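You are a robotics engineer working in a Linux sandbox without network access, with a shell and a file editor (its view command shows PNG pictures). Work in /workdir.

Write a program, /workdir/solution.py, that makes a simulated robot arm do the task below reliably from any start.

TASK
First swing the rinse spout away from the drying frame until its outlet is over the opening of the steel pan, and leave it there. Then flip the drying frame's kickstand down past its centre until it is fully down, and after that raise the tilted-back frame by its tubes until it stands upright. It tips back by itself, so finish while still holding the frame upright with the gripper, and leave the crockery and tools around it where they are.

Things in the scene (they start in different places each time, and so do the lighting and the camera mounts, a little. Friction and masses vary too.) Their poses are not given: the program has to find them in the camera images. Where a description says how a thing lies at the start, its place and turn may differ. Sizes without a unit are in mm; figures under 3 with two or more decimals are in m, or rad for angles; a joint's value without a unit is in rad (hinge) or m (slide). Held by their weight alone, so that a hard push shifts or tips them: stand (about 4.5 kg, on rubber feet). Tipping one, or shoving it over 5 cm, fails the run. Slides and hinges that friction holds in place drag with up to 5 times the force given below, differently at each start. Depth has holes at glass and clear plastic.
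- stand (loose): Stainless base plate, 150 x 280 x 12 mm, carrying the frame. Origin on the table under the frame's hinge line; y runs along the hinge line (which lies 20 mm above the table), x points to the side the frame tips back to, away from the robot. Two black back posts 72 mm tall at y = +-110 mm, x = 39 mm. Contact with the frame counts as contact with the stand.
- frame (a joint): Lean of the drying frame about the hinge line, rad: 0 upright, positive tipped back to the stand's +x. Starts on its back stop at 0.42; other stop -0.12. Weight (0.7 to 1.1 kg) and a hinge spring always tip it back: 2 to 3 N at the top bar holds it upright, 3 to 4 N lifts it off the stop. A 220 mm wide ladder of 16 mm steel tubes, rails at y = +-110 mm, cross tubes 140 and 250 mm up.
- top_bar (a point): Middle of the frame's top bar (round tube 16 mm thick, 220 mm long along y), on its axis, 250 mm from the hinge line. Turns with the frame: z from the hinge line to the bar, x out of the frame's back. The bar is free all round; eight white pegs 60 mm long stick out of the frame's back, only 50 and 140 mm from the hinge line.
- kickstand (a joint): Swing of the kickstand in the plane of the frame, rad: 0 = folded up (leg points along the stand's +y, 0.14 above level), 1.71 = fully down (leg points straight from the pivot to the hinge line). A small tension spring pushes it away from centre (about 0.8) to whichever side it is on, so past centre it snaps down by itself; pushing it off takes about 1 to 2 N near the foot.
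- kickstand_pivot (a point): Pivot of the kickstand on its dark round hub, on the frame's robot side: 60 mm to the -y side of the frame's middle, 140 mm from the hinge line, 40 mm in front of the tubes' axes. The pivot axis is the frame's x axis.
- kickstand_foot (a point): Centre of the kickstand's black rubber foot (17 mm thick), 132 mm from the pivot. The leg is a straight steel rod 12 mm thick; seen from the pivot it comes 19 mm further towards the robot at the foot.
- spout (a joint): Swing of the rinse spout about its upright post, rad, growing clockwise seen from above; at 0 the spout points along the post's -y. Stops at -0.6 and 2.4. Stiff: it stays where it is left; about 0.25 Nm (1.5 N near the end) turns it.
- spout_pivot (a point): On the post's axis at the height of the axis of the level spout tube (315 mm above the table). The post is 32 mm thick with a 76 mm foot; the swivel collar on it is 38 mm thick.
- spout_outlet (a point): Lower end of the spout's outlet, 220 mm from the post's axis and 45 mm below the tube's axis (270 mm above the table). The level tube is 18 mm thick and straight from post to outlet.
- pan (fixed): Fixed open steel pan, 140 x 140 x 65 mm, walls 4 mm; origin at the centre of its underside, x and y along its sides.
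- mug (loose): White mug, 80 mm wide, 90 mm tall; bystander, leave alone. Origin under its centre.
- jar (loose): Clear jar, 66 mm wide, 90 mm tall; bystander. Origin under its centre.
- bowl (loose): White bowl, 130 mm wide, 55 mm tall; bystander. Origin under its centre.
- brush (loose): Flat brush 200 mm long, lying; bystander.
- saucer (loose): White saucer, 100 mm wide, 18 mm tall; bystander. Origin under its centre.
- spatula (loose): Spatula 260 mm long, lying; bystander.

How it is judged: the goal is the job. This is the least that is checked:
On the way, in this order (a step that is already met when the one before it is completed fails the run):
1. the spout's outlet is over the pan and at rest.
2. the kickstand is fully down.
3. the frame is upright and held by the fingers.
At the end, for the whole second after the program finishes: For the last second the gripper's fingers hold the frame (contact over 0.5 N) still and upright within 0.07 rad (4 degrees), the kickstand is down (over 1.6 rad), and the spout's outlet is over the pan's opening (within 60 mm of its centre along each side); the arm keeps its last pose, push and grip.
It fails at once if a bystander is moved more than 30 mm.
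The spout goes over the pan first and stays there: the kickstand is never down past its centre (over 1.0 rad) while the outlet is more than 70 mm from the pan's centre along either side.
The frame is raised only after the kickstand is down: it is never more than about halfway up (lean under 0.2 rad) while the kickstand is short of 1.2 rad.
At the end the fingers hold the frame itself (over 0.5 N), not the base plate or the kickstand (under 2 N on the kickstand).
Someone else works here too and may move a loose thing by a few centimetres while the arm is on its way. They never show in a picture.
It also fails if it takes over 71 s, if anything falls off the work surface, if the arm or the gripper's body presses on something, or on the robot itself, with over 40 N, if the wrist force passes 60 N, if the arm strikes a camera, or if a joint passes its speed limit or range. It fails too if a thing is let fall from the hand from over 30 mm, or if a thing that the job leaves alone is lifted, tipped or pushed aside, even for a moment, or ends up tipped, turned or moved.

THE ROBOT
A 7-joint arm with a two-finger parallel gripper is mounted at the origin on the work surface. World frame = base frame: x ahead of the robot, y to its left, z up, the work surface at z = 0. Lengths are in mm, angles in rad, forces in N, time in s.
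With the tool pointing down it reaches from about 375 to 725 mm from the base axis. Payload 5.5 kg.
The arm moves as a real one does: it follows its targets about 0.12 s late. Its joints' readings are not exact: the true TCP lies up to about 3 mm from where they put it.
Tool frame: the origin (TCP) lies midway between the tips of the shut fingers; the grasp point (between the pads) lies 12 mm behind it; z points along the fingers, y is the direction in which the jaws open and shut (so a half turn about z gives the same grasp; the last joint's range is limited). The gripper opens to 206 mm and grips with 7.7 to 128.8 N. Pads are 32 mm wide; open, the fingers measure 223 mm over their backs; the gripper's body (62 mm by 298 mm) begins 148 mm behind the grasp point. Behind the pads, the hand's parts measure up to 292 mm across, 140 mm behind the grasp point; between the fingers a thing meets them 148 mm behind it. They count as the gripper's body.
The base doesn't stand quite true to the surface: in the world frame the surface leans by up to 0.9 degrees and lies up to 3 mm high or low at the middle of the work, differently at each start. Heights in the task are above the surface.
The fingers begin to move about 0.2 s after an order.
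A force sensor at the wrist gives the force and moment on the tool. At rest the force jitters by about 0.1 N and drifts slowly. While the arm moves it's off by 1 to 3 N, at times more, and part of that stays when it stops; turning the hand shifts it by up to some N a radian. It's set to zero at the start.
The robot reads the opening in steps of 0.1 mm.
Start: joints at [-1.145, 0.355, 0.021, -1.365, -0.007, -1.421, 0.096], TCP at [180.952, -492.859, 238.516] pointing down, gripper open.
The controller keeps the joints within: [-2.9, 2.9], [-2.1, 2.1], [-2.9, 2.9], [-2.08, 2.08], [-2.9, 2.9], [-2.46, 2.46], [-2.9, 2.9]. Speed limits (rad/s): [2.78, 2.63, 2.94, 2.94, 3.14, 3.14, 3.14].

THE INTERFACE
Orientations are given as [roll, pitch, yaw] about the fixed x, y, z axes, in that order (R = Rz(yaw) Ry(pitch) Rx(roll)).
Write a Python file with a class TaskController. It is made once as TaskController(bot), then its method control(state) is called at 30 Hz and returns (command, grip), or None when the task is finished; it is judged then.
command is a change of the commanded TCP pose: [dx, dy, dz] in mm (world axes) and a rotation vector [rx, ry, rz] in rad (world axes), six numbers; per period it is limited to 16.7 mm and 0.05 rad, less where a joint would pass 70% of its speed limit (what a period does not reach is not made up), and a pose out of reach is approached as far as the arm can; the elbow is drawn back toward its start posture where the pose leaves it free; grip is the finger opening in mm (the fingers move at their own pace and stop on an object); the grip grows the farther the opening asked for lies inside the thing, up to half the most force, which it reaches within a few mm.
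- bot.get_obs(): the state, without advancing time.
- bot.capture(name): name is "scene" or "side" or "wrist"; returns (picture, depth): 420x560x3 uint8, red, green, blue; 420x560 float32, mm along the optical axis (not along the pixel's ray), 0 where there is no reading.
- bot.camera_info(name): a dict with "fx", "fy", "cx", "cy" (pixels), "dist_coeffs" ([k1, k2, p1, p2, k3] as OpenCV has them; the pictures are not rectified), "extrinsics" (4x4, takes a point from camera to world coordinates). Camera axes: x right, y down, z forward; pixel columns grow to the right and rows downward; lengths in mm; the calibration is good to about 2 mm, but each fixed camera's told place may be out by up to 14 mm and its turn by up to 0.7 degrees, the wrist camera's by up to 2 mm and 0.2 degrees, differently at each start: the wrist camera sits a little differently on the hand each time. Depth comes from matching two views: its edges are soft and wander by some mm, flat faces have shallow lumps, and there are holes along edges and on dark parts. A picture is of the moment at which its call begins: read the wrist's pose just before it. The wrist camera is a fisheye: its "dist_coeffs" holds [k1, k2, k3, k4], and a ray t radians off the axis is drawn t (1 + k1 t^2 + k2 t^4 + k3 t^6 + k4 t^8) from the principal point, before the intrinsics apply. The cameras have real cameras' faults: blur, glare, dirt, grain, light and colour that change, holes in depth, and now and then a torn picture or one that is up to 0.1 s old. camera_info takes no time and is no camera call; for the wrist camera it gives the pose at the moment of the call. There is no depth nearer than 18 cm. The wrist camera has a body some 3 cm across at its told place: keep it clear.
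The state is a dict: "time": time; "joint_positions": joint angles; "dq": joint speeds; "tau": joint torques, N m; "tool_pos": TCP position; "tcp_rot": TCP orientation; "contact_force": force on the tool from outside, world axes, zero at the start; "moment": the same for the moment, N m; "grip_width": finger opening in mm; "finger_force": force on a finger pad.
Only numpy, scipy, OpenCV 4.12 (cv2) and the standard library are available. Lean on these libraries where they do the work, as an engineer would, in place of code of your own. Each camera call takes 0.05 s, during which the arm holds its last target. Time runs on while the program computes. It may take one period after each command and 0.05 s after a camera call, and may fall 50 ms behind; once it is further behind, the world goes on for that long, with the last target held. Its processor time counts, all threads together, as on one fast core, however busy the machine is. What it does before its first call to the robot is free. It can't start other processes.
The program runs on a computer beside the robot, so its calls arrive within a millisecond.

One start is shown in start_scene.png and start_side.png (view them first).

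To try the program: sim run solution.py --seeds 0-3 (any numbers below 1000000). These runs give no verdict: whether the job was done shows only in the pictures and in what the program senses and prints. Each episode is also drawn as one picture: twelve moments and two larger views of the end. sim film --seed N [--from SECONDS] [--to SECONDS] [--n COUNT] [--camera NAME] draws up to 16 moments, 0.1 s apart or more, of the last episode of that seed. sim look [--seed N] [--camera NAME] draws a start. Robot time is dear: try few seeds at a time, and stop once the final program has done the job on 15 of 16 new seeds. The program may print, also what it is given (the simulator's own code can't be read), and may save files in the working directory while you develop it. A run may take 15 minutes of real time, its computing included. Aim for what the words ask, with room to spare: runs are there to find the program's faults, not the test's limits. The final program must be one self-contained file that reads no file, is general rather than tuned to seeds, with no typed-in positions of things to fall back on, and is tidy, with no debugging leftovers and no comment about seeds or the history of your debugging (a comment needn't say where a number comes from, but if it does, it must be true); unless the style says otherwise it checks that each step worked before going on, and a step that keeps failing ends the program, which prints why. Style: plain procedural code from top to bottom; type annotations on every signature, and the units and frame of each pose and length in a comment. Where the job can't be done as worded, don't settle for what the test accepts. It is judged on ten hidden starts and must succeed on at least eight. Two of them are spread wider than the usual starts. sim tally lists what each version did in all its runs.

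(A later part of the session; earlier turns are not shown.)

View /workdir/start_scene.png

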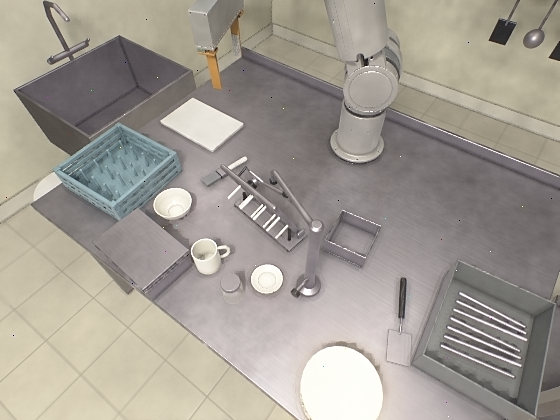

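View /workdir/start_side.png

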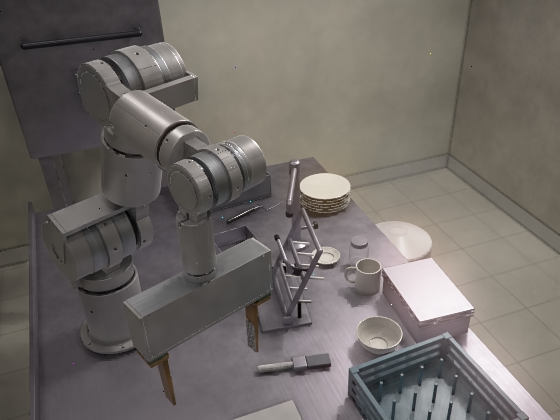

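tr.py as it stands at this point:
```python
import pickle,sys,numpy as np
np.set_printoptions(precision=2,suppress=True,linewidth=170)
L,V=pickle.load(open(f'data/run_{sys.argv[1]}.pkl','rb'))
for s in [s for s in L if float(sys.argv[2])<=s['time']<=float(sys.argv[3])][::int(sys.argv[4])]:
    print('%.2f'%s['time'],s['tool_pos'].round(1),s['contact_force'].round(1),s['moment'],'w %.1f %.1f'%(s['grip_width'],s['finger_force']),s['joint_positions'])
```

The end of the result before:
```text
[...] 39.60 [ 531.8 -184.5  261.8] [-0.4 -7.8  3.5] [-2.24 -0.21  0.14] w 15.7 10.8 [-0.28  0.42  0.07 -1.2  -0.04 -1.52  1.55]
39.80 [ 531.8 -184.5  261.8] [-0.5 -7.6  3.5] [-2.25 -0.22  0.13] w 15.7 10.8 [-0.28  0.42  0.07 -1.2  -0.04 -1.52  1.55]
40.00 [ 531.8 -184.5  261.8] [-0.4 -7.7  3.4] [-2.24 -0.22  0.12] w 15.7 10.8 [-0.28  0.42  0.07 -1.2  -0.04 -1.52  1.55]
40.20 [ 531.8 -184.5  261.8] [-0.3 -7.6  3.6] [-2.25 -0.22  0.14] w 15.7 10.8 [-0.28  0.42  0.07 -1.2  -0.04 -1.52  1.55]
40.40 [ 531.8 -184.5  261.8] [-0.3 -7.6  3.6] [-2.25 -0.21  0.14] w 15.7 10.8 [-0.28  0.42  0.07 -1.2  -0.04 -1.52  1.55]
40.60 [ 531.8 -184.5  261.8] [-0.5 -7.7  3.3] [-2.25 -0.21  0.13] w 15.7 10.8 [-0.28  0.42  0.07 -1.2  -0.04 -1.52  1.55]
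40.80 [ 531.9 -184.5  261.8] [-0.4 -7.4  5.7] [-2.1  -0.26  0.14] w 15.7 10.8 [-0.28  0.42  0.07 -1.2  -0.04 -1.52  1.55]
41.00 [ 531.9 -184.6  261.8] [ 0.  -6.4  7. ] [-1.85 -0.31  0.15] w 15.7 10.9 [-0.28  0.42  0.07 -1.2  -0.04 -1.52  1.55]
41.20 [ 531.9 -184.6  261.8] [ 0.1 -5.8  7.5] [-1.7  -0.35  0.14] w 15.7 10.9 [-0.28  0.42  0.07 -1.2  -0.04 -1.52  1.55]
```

```bash
cd /workdir; md5sum solution.py; sim run solution.py --seeds 2000-2007 | grep -v "printed:"
```

```text
743f01c901d3e9cb38c0b07243a33fb5  solution.py
seed 2000: ran (44.25 s, 0.77 s of it while the program computed)
  peaks (forces smoothed over 0.04 s; joint_speed as a share of its limit): {'wrist_N': 9.52, 'joint_speed': 0.47}; upsets: ['stand was moved 18 mm at 19.5 s']
    spout: outlet 4 mm from the pan's centre
    kickstand: at 1.72 rad
    frame: held at a lean of 0.003 rad
    done: holding the frame upright
seed 2001: ran (42.18 s, 0.71 s of it while the program computed)
  peaks (forces smoothed over 0.04 s; joint_speed as a share of its limit): {'wrist_N': 9.02, 'joint_speed': 0.48}
    spout: outlet 20 mm from the pan's centre
    kickstand: at 1.71 rad
    frame: held at a lean of 0.007 rad
    done: holding the frame upright
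seed 2002: ran (46.18 s, 0.71 s of it while the program computed)
  peaks (forces smoothed over 0.04 s; joint_speed as a share of its limit): {'wrist_N': 6.49, 'joint_speed': 0.46}
    spout: outlet 6 mm from the pan's centre
    kickstand: at 1.72 rad
    frame: held at a lean of -0.002 rad
    done: holding the frame upright
seed 2003: ran (42.75 s, 0.72 s of it while the program computed)
  peaks (forces smoothed over 0.04 s; joint_speed as a share of its limit): {'wrist_N': 7.48, 'joint_speed': 0.49}
    spout: outlet 19 mm from the pan's centre
    kickstand: at 1.71 rad
    frame: held at a lean of 0.005 rad
    done: holding the frame upright
seed 2004: ran (43.53 s, 0.78 s of it while the program computed)
  peaks (forces smoothed over 0.04 s; joint_speed as a share of its limit): {'wrist_N': 8.72, 'joint_speed': 0.53}; upsets: ['stand was moved 35 mm at 18.9 s']
    spout: outlet 15 mm from the pan's centre
    kickstand: at 1.70 rad
    frame: held at a lean of 0.004 rad
    done: holding the frame upright
seed 2005: ran (43.18 s, 0.76 s of it while the program computed)
  peaks (forces smoothed over 0.04 s; joint_speed as a share of its limit): {'wrist_N': 8.69, 'joint_speed': 0.5}; upsets: ['stand was moved 27 mm at 19.6 s']
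    spout: outlet 13 mm from the pan's centre
    kickstand: at 1.71 rad
    frame: held at a lean of -0.005 rad
    done: holding the frame upright
seed 2006: ran (42.91 s, 0.79 s of it while the program computed)
  peaks (forces smoothed over 0.04 s; joint_speed as a share of its limit): {'wrist_N': 23.94, 'joint_speed': 0.46}; upsets: ['stand was moved 24 mm at 18.4 s']
    spout: outlet 5 mm from the pan's centre
    kickstand: at 1.71 rad
    frame: held at a lean of 0.007 rad
    done: holding the frame upright
seed 2007: ran (45.51 s, 0.76 s of it while the program computed)
  peaks (forces smoothed over 0.04 s; joint_speed as a share of its limit): {'wrist_N': 9.26, 'joint_speed': 0.48}; upsets: ['stand was moved 34 mm at 19.0 s']
    spout: outlet 13 mm from the pan's centre
    kickstand: at 1.70 rad
    frame: held at a lean of -0.002 rad
    done: holding the frame upright
seed 2000 drawn, picture: /workdir/pics/film_64_2000.png
seed 2001 drawn, picture: /workdir/pics/film_64_2001.png
seed 2002 drawn, picture: /workdir/pics/film_64_2002.png
seed 2003 drawn, picture: /workdir/pics/film_64_2003.png
seed 2004 drawn, picture: /workdir/pics/film_64_2004.png
seed 2005 drawn, picture: /workdir/pics/film_64_2005.png
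seed 2006 drawn, picture: /workdir/pics/film_64_2006.png
seed 2007 drawn, picture: /workdir/pics/film_64_2007.png
8 run
```

```bash
cd /workdir; sim run solution.py --seeds 2008-2015 | grep -v "printed:"
```

```bash
cd /workdir; sim run dbg.py --seeds 2006 > o.txt; grep -E "peaks|mv|end F" o.txt | cut -c1-150; n=$(grep "end F" o.txt | awk '{print $1}'); python3 tr.py $n 37 50 4
```

```text
seed 2008: ran (41.48 s, 0.72 s of it while the program computed)
  peaks (forces smoothed over 0.04 s; joint_speed as a share of its limit): {'wrist_N': 7.19, 'joint_speed': 0.49}
    spout: outlet 8 mm from the pan's centre
    kickstand: at 1.71 rad
    frame: held at a lean of 0.002 rad
    done: holding the frame upright
seed 2009: ran (44.23 s, 0.82 s of it while the program computed)
  peaks (forces smoothed over 0.04 s; joint_speed as a share of its limit): {'wrist_N': 6.76, 'joint_speed': 0.47}; upsets: ['stand was moved 31 mm at 19.6 s']
    spout: outlet 5 mm from the pan's centre
    kickstand: at 1.70 rad
    frame: held at a lean of 0.000 rad
    done: holding the frame upright
seed 2010: ran (42.75 s, 0.72 s of it while the program computed)
  peaks (forces smoothed over 0.04 s; joint_speed as a share of its limit): {'wrist_N': 9.33, 'joint_speed': 0.48}
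    spout: outlet 9 mm from the pan's centre
    kickstand: at 1.71 rad
    frame: held at a lean of 0.002 rad
    done: holding the frame upright
seed 2011: ran (43.93 s, 0.78 s of it while the program computed)
  peaks (forces smoothed over 0.04 s; joint_speed as a share of its limit): {'wrist_N': 5.91, 'joint_speed': 0.49}; upsets: ['stand was moved 30 mm at 19.1 s']
    spout: outlet 4 mm from the pan's centre
    kickstand: at 1.70 rad
    frame: held at a lean of -0.003 rad
    done: holding the frame upright
seed 2012: ran (42.68 s, 0.68 s of it while the program computed)
  peaks (forces smoothed over 0.04 s; joint_speed as a share of its limit): {'wrist_N': 8.74, 'joint_speed': 0.51}
    spout: outlet 7 mm from the pan's centre
    kickstand: at 1.70 rad
    frame: held at a lean of 0.003 rad
    done: holding the frame upright
seed 2013: ran (45.82 s, 0.78 s of it while the program computed)
  peaks (forces smoothed over 0.04 s; joint_speed as a share of its limit): {'wrist_N': 9.08, 'joint_speed': 0.47}; upsets: ['stand was moved 24 mm at 18.9 s']
    spout: outlet 5 mm from the pan's centre
    kickstand: at 1.70 rad
    frame: held at a lean of -0.002 rad
    done: holding the frame upright
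seed 2014: ran (45.39 s, 0.74 s of it while the program computed)
  peaks (forces smoothed over 0.04 s; joint_speed as a share of its limit): {'wrist_N': 6.0, 'joint_speed': 0.5}; upsets: ['stand was moved 28 mm at 18.5 s']
    spout: outlet 7 mm from the pan's centre
    kickstand: at 1.71 rad
    frame: held at a lean of -0.001 rad
    done: holding the frame upright
seed 2015: ran (45.08 s, 0.77 s of it while the program computed)
  peaks (forces smoothed over 0.04 s; joint_speed as a share of its limit): {'wrist_N': 5.82, 'joint_speed': 0.51}; upsets: ['stand was moved 31 mm at 18.6 s']
    spout: outlet 17 mm from the pan's centre
    kickstand: at 1.70 rad
    frame: held at a lean of 0.005 rad
    done: holding the frame upright
seed 2008 drawn, picture: /workdir/pics/film_72_2008.png
seed 2009 drawn, picture: /workdir/pics/film_72_2009.png
seed 2010 drawn, picture: /workdir/pics/film_72_2010.png
seed 2011 drawn, picture: /workdir/pics/film_72_2011.png
seed 2012 drawn, picture: /workdir/pics/film_72_2012.png
seed 2013 drawn, picture: /workdir/pics/film_72_2013.png
seed 2014 drawn, picture: /workdir/pics/film_72_2014.png
seed 2015 drawn, picture: /workdir/pics/film_72_2015.png
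8 run
```

```text
  peaks (forces smoothed over 0.04 s; joint_speed as a share of its limit): {'wrist_N': 24.03, 'joint_speed': 0.46}; upsets: ['stand was moved 24 mm a
      1.7    mv [ 181. -493.  390.] err [-0.5  0.3 -0.9] F [ 0.3 -0.1  2.9] q4 -1.37..-0.95 q6 -1.83 q7 0.12 w 205.7 ff 0.0
      4.7    mv [401. 185. 390.] err [ 0.5  2.  -1.6] F [ 1.2 -2.3 -1. ] q4 -1.31..-0.95 q6 -1.83 q7 0.16 w 205.7 ff 0.0
      6.8    mv [632. 134. 390.] err [-0.2  1.9 -0.6] F [ 0.1 -1.9 -0.9] q4 -1.29..-1.13 q6 -1.77 q7 -1.26 w 90.0 ff 0.0
      8.4    mv [647. 137. 300.] err [-0.4  0.9 -1.4] F [-0.8 -1.3  0.7] q4 -1.13..-1.12 q6 -1.47 q7 -1.27 w 90.0 ff 0.0
     12.5    mv [480. 239. 300.] err [-0.4  1.6  0.7] F [ 8.6 -1.1  6.6] q4 -1.18..-1.03 q6 -1.63 q7 0.17 w 28.1 ff 2.7
     14.1    mv [480. 239. 390.] err [-0.1  0.6 -0.1] F [1.  0.2 3.6] q4 -1.19..-0.97 q6 -1.79 q7 0.19 w 90.0 ff 0.0
     14.9    mv [401. 185. 390.] err [-0.3  1.8 -1.4] F [-4.4 -3.8  0.1] q4 -1.22..-0.98 q6 -1.79 q7 0.12 w 90.0 ff 0.0
     16.5    mv [ 470. -132.  384.] err [-3.7 -3.3  0.8] F [-2.  3. -1.] q4 -1.21..-1.05 q6 -1.78 q7 -0.39 w 0.4 ff 0.0
     19.6    mv [544. -67. 199.] err [-0.2 -1.1  0.3] F [-0.2 -0.4 -1.1] q4 -1.29..-1.06 q6 -1.78 q7 -0.38 w 0.4 ff 0.0
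     20.6    mv [560. -49. 200.] err [-2.1 -0.  -0.7] F [-1.9 -1.2  0.6] q4 -1.29..-1.25 q6 -1.44 q7 -0.34 w 0.4 ff 0.0
     22.5    mv [538. -50. 153.] err [-0.4 -0.7 -0.8] F [-0.2  1.1  2.7] q4 -1.41..-1.26 q6 -1.44 q7 -0.36 w 0.4 ff 0.3
     24.5    mv [524. -84. 106.] err [-0.   0.5 -0.4] F [-0.1 -0.5  1.4] q4 -1.50..-1.41 q6 -1.30 q7 -0.45 w 0.4 ff 0.0
     26.6    mv [ 534. -126.  390.] err [-0.4 -0.4 -2.5] F [-0.7  0.9 -2.5] q4 -1.50..-0.99 q6 -1.76 q7 -0.33 w 0.4 ff 0.0
     27.3    mv [ 480. -114.  390.] err [ 1.2  1.1 -1.9] F [ 3.  -0.5 -0.7] q4 -1.08..-0.99 q6 -1.80 q7 -0.33 w 0.4 ff 0.0
     28.3    mv [ 479. -113.  389.] err [0.  0.2 0.9] F [ 0.2  0.3 -0.5] q4 -1.08..-1.07 q6 -1.80 q7 -0.33 w 0.4 ff 0.0
     30.8    mv [638. -56. 390.] err [-0.4 -2.  -2. ] F [2.3 0.5 0.5] q4 -1.08..-1.02 q6 -1.79 q7 1.36 w 90.0 ff 0.0
     32.4    mv [641. -56. 290.] err [-1.   0.4  0.2] F [-1.3 -0.7  0.7] q4 -1.02..-0.86 q6 -1.66 q7 1.38 w 90.0 ff 0.0
     33.7    mv [645. -57. 227.] err [ 0.2  2.5 -1.9] F [-1.5  0.3  1.1] q4 -1.04..-0.86 q6 -1.66 q7 1.38 w 90.0 ff 0.0
     38.0    mv [545. -80. 255.] err [-0.1  0.5 -0.4] F [ 6.3 -1.7  5.1] q4 -1.27..-1.04 q6 -1.53 q7 1.32 w 28.1 ff 1.1
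    1069.83 end F [ 3.11 -3.59 -2.48] w 15.729 ff 10.378565937280655
37.01 [563.4 -74.2 251.6] [3.  1.3 3. ] [ 0.46 -0.75  0.03] w 28.1 1.4 [-0.08  0.43  0.07 -1.21 -0.03 -1.49  1.33]
37.14 [557.5 -75.6 252.3] [2.7 1.1 2.6] [ 0.44 -0.71  0.02] w 28.1 1.3 [-0.08  0.42  0.06 -1.23 -0.03 -1.49  1.33]
37.27 [552.5 -76.8 252.8] [2.5 0.4 2.3] [ 0.41 -0.66  0.03] w 28.1 1.3 [-0.08  0.41  0.06 -1.24 -0.03 -1.48  1.32]
37.41 [548.6 -77.6 253.2] [2.4 1.  2.5] [ 0.39 -0.63  0.02] w 28.1 1.2 [-0.08  0.4   0.05 -1.25 -0.03 -1.48  1.32]
37.54 [545.8 -78.3 253.4] [2.4 1.1 2.2] [ 0.35 -0.62  0.03] w 28.1 1.2 [-0.09  0.4   0.05 -1.26 -0.03 -1.48  1.32]
37.67 [544.3 -78.6 253.5] [2.5 0.8 1.9] [ 0.32 -0.62  0.03] w 28.1 1.2 [-0.09  0.39  0.05 -1.27 -0.03 -1.48  1.32]
37.81 [543.9 -78.7 253.5] [2.3 0.8 1.7] [ 0.34 -0.58  0.03] w 28.1 1.1 [-0.09  0.39  0.05 -1.27 -0.03 -1.48  1.32]
37.94 [543.9 -78.7 253.5] [2.3 1.1 1.7] [ 0.4  -0.57  0.02] w 28.1 1.1 [-0.09  0.39  0.05 -1.27 -0.03 -1.48  1.32]
38.08 [543.9 -78.7 253.5] [2.1 1.4 1.6] [ 0.48 -0.57  0.03] w 28.1 1.1 [-0.09  0.39  0.05 -1.27 -0.03 -1.48  1.32]
38.21 [543.9 -78.8 253.5] [2.2 1.8 1.6] [ 0.57 -0.56  0.03] w 28.1 1.1 [-0.09  0.39  0.05 -1.27 -0.03 -1.48  1.32]
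38.34 [544.  -78.9 253.5] [2.2 0.9 2.1] [ 0.4  -0.57  0.05] w 18.8 1.1 [-0.09  0.39  0.05 -1.27 -0.03 -1.48  1.32]
38.48 [544.  -78.9 253.5] [2.3 1.2 1.6] [ 0.52 -0.53  0.03] w 18.1 1.1 [-0.09  0.39  0.05 -1.27 -0.03 -1.48  1.32]
38.61 [543.8 -78.9 253.4] [2.7 0.1 1.8] [ 0.18 -0.62  0.02] w 18.1 1.1 [-0.09  0.39  0.05 -1.27 -0.03 -1.48  1.32]
38.74 [543.7 -79.  253.3] [2.6 0.9 2.2] [ 0.32 -0.6   0.02] w 18.1 1.1 [-0.09  0.39  0.05 -1.27 -0.03 -1.48  1.32]
38.88 [543.7 -79.  253.3] [ 2.4  0.9 -0.4] [ 0.31 -0.54  0.04] w 18.1 1.1 [-0.09  0.39  0.05 -1.27 -0.03 -1.48  1.32]
39.01 [543.7 -79.  253.5] [ 2.2  0.1 -1.9] [ 0.16 -0.48  0.02] w 18.1 0.9 [-0.09  0.39  0.05 -1.27 -0.03 -1.48  1.32]
39.14 [543.7 -79.  253.5] [ 2.2  0.2 -2. ] [ 0.15 -0.5   0.02] w 18.1 0.9 [-0.09  0.39  0.05 -1.27 -0.03 -1.48  1.32]
39.27 [543.7 -79.  253.5] [ 2.4  0.3 -0.8] [ 0.16 -0.55  0.  ] w 16.2 1.0 [-0.09  0.39  0.05 -1.27 -0.03 -1.48  1.32]
39.41 [543.7 -79.  253.5] [ 2.5  0.5 -0.8] [ 0.14 -0.55  0.06] w 15.7 10.3 [-0.09  0.39  0.05 -1.27 -0.03 -1.48  1.32]
39.54 [543.7 -79.  253.5] [ 2.3  0.4 -0.8] [ 0.16 -0.55  0.06] w 15.7 10.4 [-0.09  0.39  0.05 -1.27 -0.03 -1.48  1.32]
39.67 [543.7 -79.1 253.5] [1.7 2.6 0.4] [ 0.81 -0.36  0.07] w 15.7 10.4 [-0.09  0.39  0.05 -1.27 -0.03 -1.48  1.32]
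39.81 [543.8 -79.  253.5] [ 2.3 -0.3  1.3] [-0.01 -0.53  0.07] w 15.7 10.4 [-0.09  0.39  0.05 -1.27 -0.03 -1.48  1.32]
39.94 [543.8 -78.9 253.5] [ 2.5 -1.3  2.1] [-0.32 -0.61  0.06] w 15.7 10.4 [-0.09  0.39  0.05 -1.27 -0.03 -1.48  1.32]
40.08 [543.9 -78.9 253.5] [ 2.7 -2.3  2.7] [-0.62 -0.7   0.06] w 15.7 10.4 [-0.09  0.39  0.05 -1.27 -0.03 -1.48  1.32]
40.21 [543.9 -78.9 253.5] [ 3.1 -3.6  2.6] [-1.04 -0.8   0.06] w 15.7 10.4 [-0.09  0.39  0.05 -1.27 -0.03 -1.48  1.32]
40.34 [543.9 -78.8 253.5] [ 3.4 -4.9  2.8] [-1.39 -0.87  0.04] w 15.7 10.4 [-0.09  0.39  0.05 -1.27 -0.03 -1.48  1.32]
40.48 [543.9 -78.8 253.5] [ 3.4 -5.2  2.8] [-1.45 -0.89  0.05] w 15.7 10.4 [-0.09  0.39  0.05 -1.27 -0.03 -1.48  1.32]
40.61 [543.9 -78.8 253.5] [ 3.4 -5.5  2.8] [-1.55 -0.91  0.05] w 15.7 10.4 [-0.09  0.39  0.05 -1.27 -0.03 -1.48  1.32]
40.74 [543.9 -78.9 253.5] [ 2.9 -3.2  3.9] [-0.87 -0.79  0.08] w 15.7 10.4 [-0.09  0.39  0.05 -1.27 -0.03 -1.48  1.32]
40.88 [544.  -78.9 253.5] [ 3.2 -3.7  5. ] [-1.01 -0.8   0.04] w 15.7 10.4 [-0.09  0.39  0.05 -1.27 -0.03 -1.48  1.32]
41.01 [544.  -78.8 253.5] [ 3.1 -3.6  5.3] [-1.   -0.8   0.07] w 15.7 10.4 [-0.09  0.39  0.05 -1.27 -0.03 -1.48  1.32]
41.14 [544.  -78.8 253.5] [ 3.2 -3.9 -1.1] [-1.06 -0.82  0.06] w 15.7 10.4 [-0.09  0.39  0.05 -1.27 -0.03 -1.48  1.32]
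41.27 [544.  -78.8 253.5] [ 3.  -3.7 -2.8] [-1.05 -0.78  0.07] w 15.7 10.4 [-0.09  0.39  0.05 -1.27 -0.03 -1.48  1.32]
41.41 [544.  -78.8 253.5] [ 3.1 -3.6 -2.5] [-0.97 -0.75  0.05] w 15.7 10.4 [-0.09  0.39  0.05 -1.27 -0.03 -1.48  1.32]
```

```bash
cd /workdir; sim film --seed 2006 --from 41.3 --to 42.9 --n 4 --camera side; python3 -c "
import cv2,glob,numpy as np
ims=[cv2.resize(cv2.imread(glob.glob(f'pics/film_{64 if s<2008 else 72}_{s}.png')[0])[745:1095,700:1120],None,fx=1.1,fy=1.1) for s in range(2000,2016)]
cv2.imwrite('m.png',np.vstack([np.hstack(ims[i:i+4]) for i in range(0,16,4)]))"; ls -t pics | head -1; cp pics/$(ls -t pics | head -1) m2.png; sim tally; md5sum solution.py
```

View /workdir/m.png

View /workdir/m2.png

```text
picture: /workdir/pics/part_2_2006.png
part_2_2006.png
version 1, p0.py: 2 runs, on seeds 0-1; peak wrist force 0 N, highest fall 0 mm, largest shift of a thing to be left alone 0 mm
version 2, p0.py: 24 runs, on seeds 0-23; peak wrist force 0 N, highest fall 0 mm, largest shift of a thing to be left alone 0 mm
version 3, p1.py: 2 runs, on seeds 4-5; peak wrist force 2 N, highest fall 0 mm, largest shift of a thing to be left alone 0 mm
version 4, dbg.py: 1 runs, on seeds 4; peak wrist force 41 N, highest fall 0 mm, largest shift of a thing to be left alone 0 mm
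version 5, dbg.py: 3 runs, on seeds 4,6,13; peak wrist force 9 N, highest fall 0 mm, largest shift of a thing to be left alone 0 mm
version 6, dbg.py: 3 runs, on seeds 6,13,18; peak wrist force 30 N, highest fall 0 mm, largest shift of a thing to be left alone 0 mm
version 7, dbg.py: 4 runs, on seeds 16,18-19,22; peak wrist force 0 N, highest fall 0 mm, largest shift of a thing to be left alone 0 mm
version 8, dbg.py: 4 runs, on seeds 16,18-19,22; peak wrist force 9 N, highest fall 0 mm, largest shift of a thing to be left alone 0 mm
version 9, solution.py: 8 runs, on seeds 1000-1007; peak wrist force 24 N, highest fall 0 mm, largest shift of a thing to be left alone 0 mm
version 10, dbg.py: 2 runs, on seeds 1002,1007; peak wrist force 22 N, highest fall 0 mm, largest shift of a thing to be left alone 0 mm
version 11, dbg.py: 4 runs, on seeds 16,1002,1007,2006; peak wrist force 24 N, highest fall 0 mm, largest shift of a thing to be left alone 0 mm
version 12, solution.py as it stands: 16 runs, on seeds 2000-2015; peak wrist force 24 N, highest fall 0 mm, largest shift of a thing to be left alone 0 mm
743f01c901d3e9cb38c0b07243a33fb5  solution.py
```

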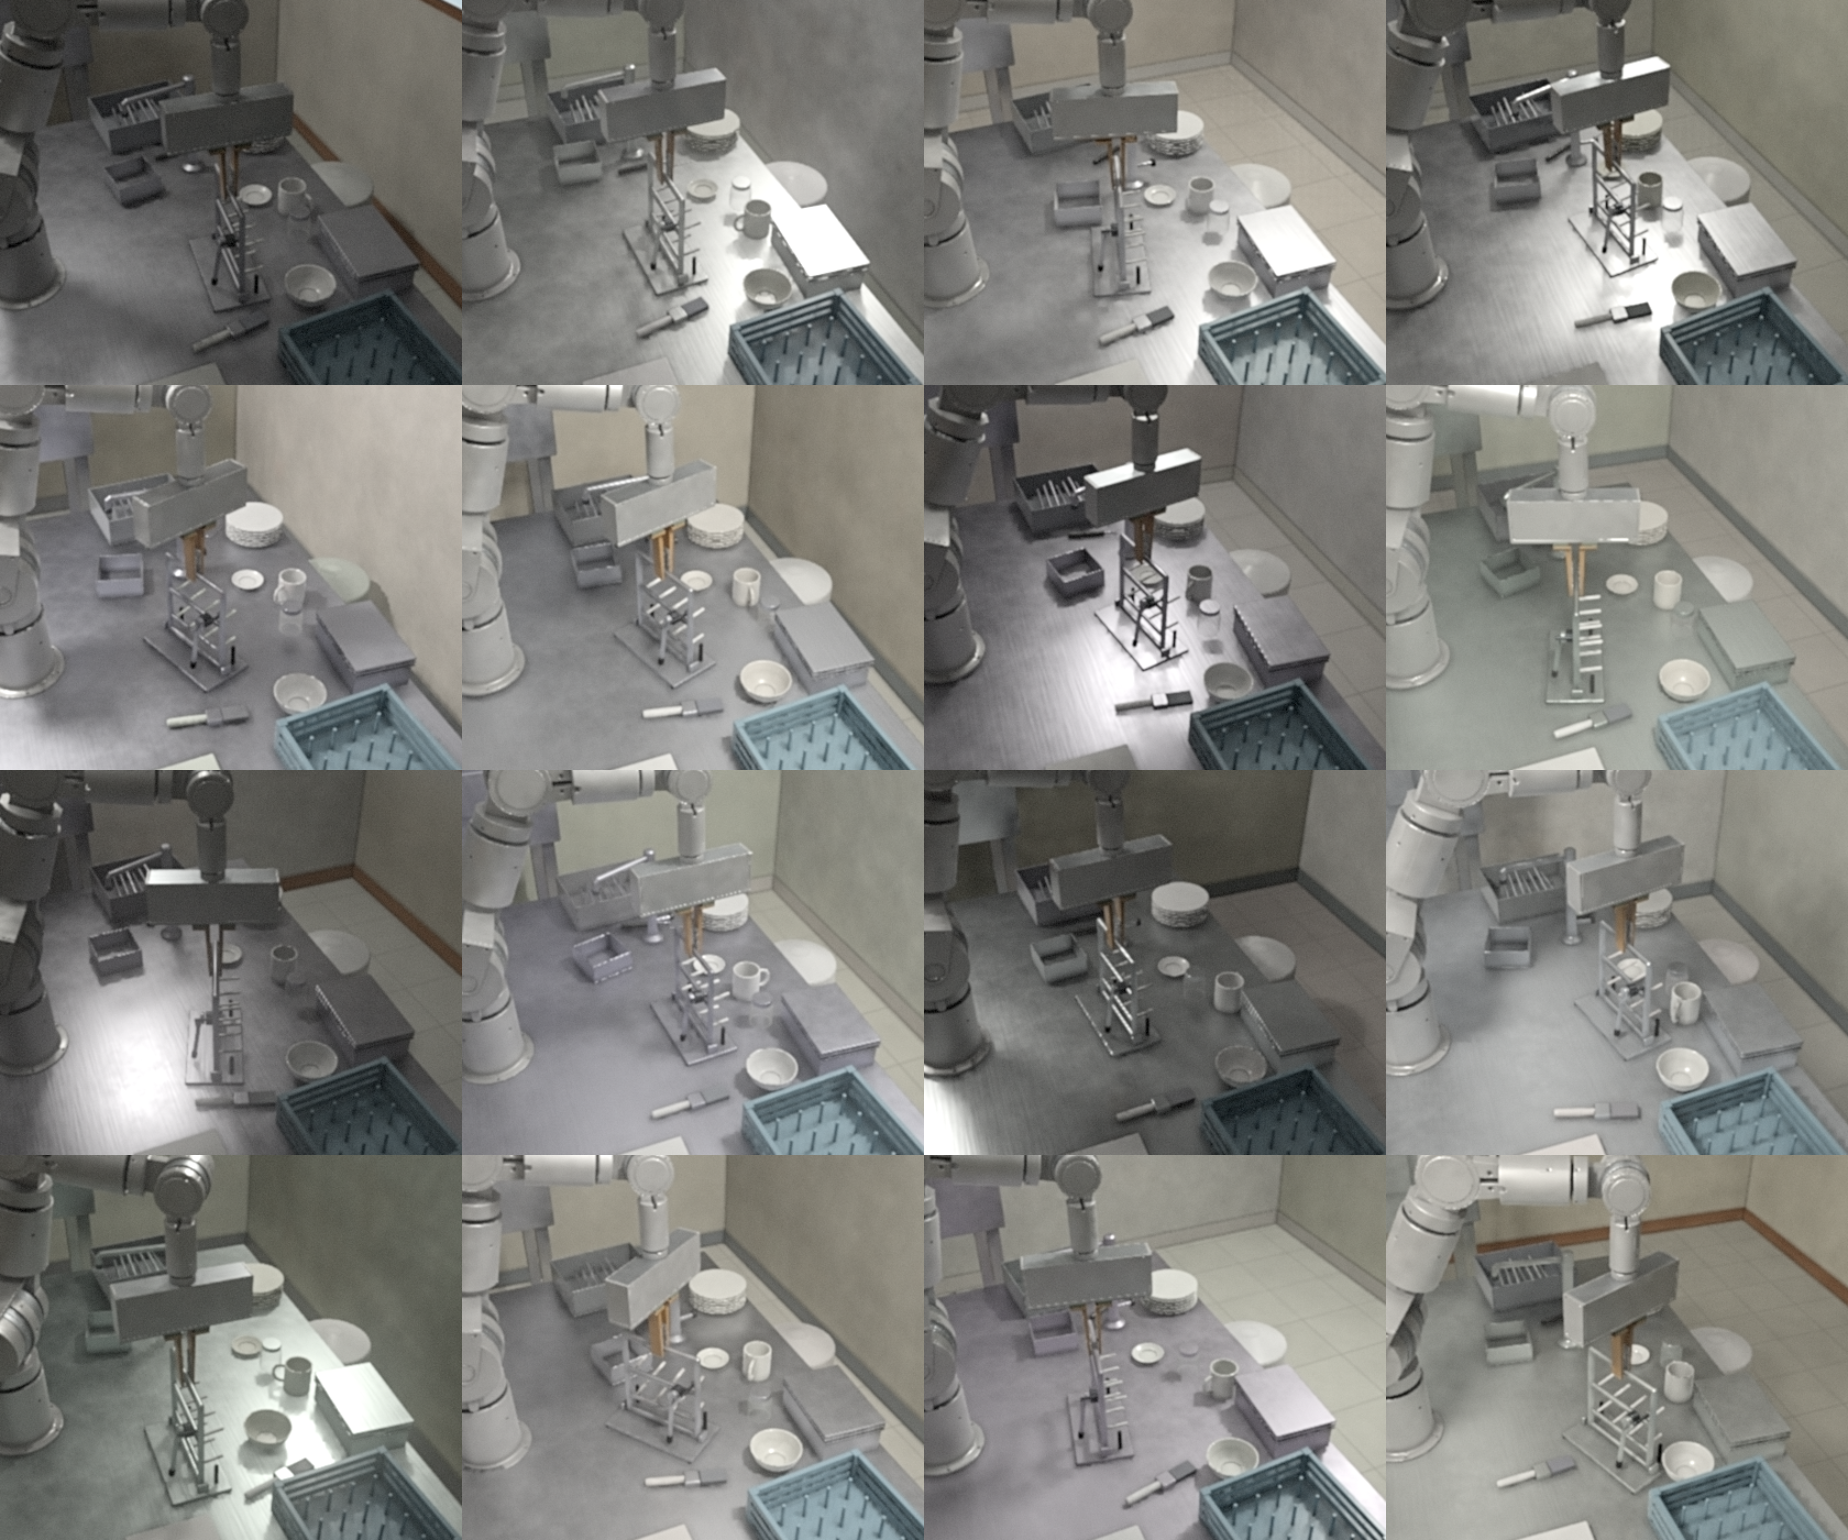

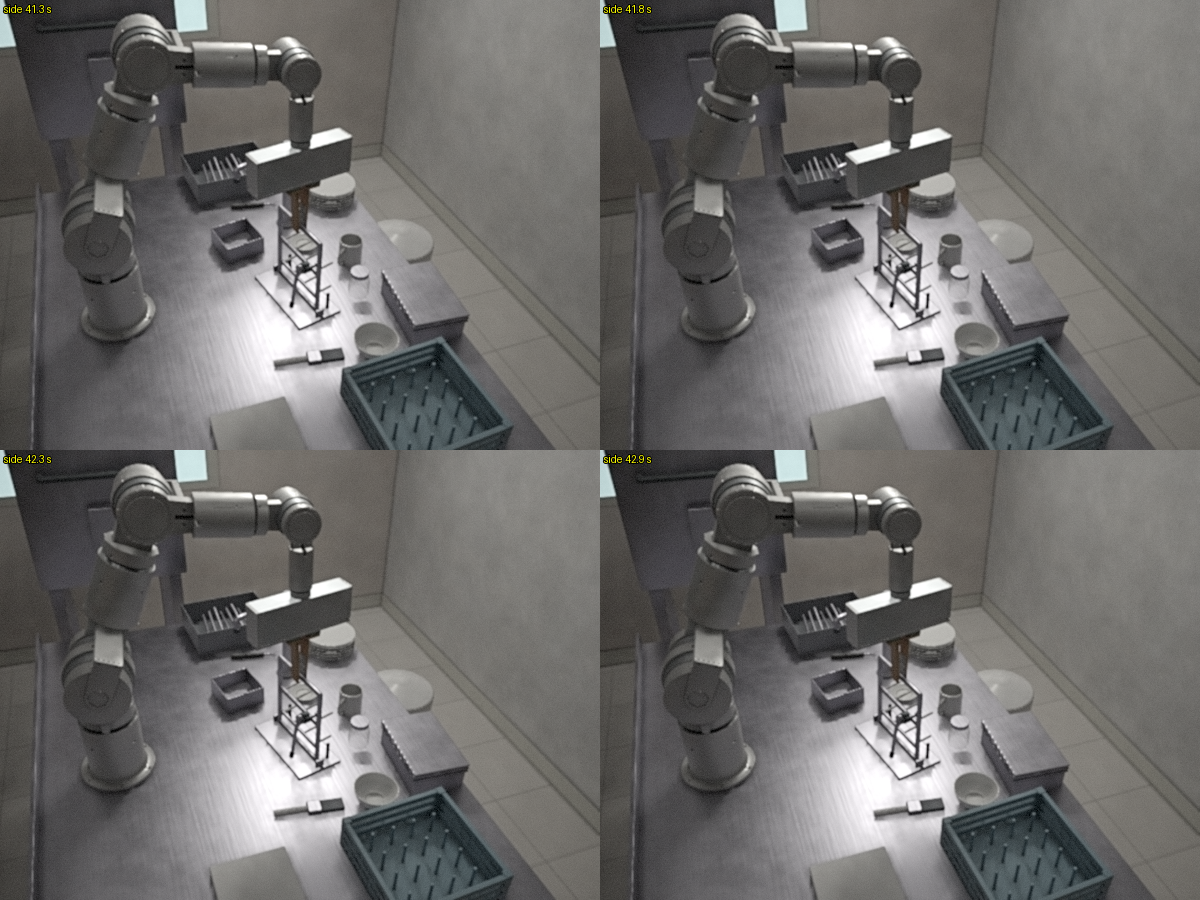

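```bash
cd /workdir; rm -rf ed*.py p0.py p1.py u.py v.py kin.py off.py clr.py tr.py tail.py dbg.py o.txt m.png m2.png data __pycache__; ls; md5sum solution.py; grep -niE "seed|debug|open\(" solution.py
```

```text
pics
solution.py
start_scene.png
start_side.png
743f01c901d3e9cb38c0b07243a33fb5  solution.py
```

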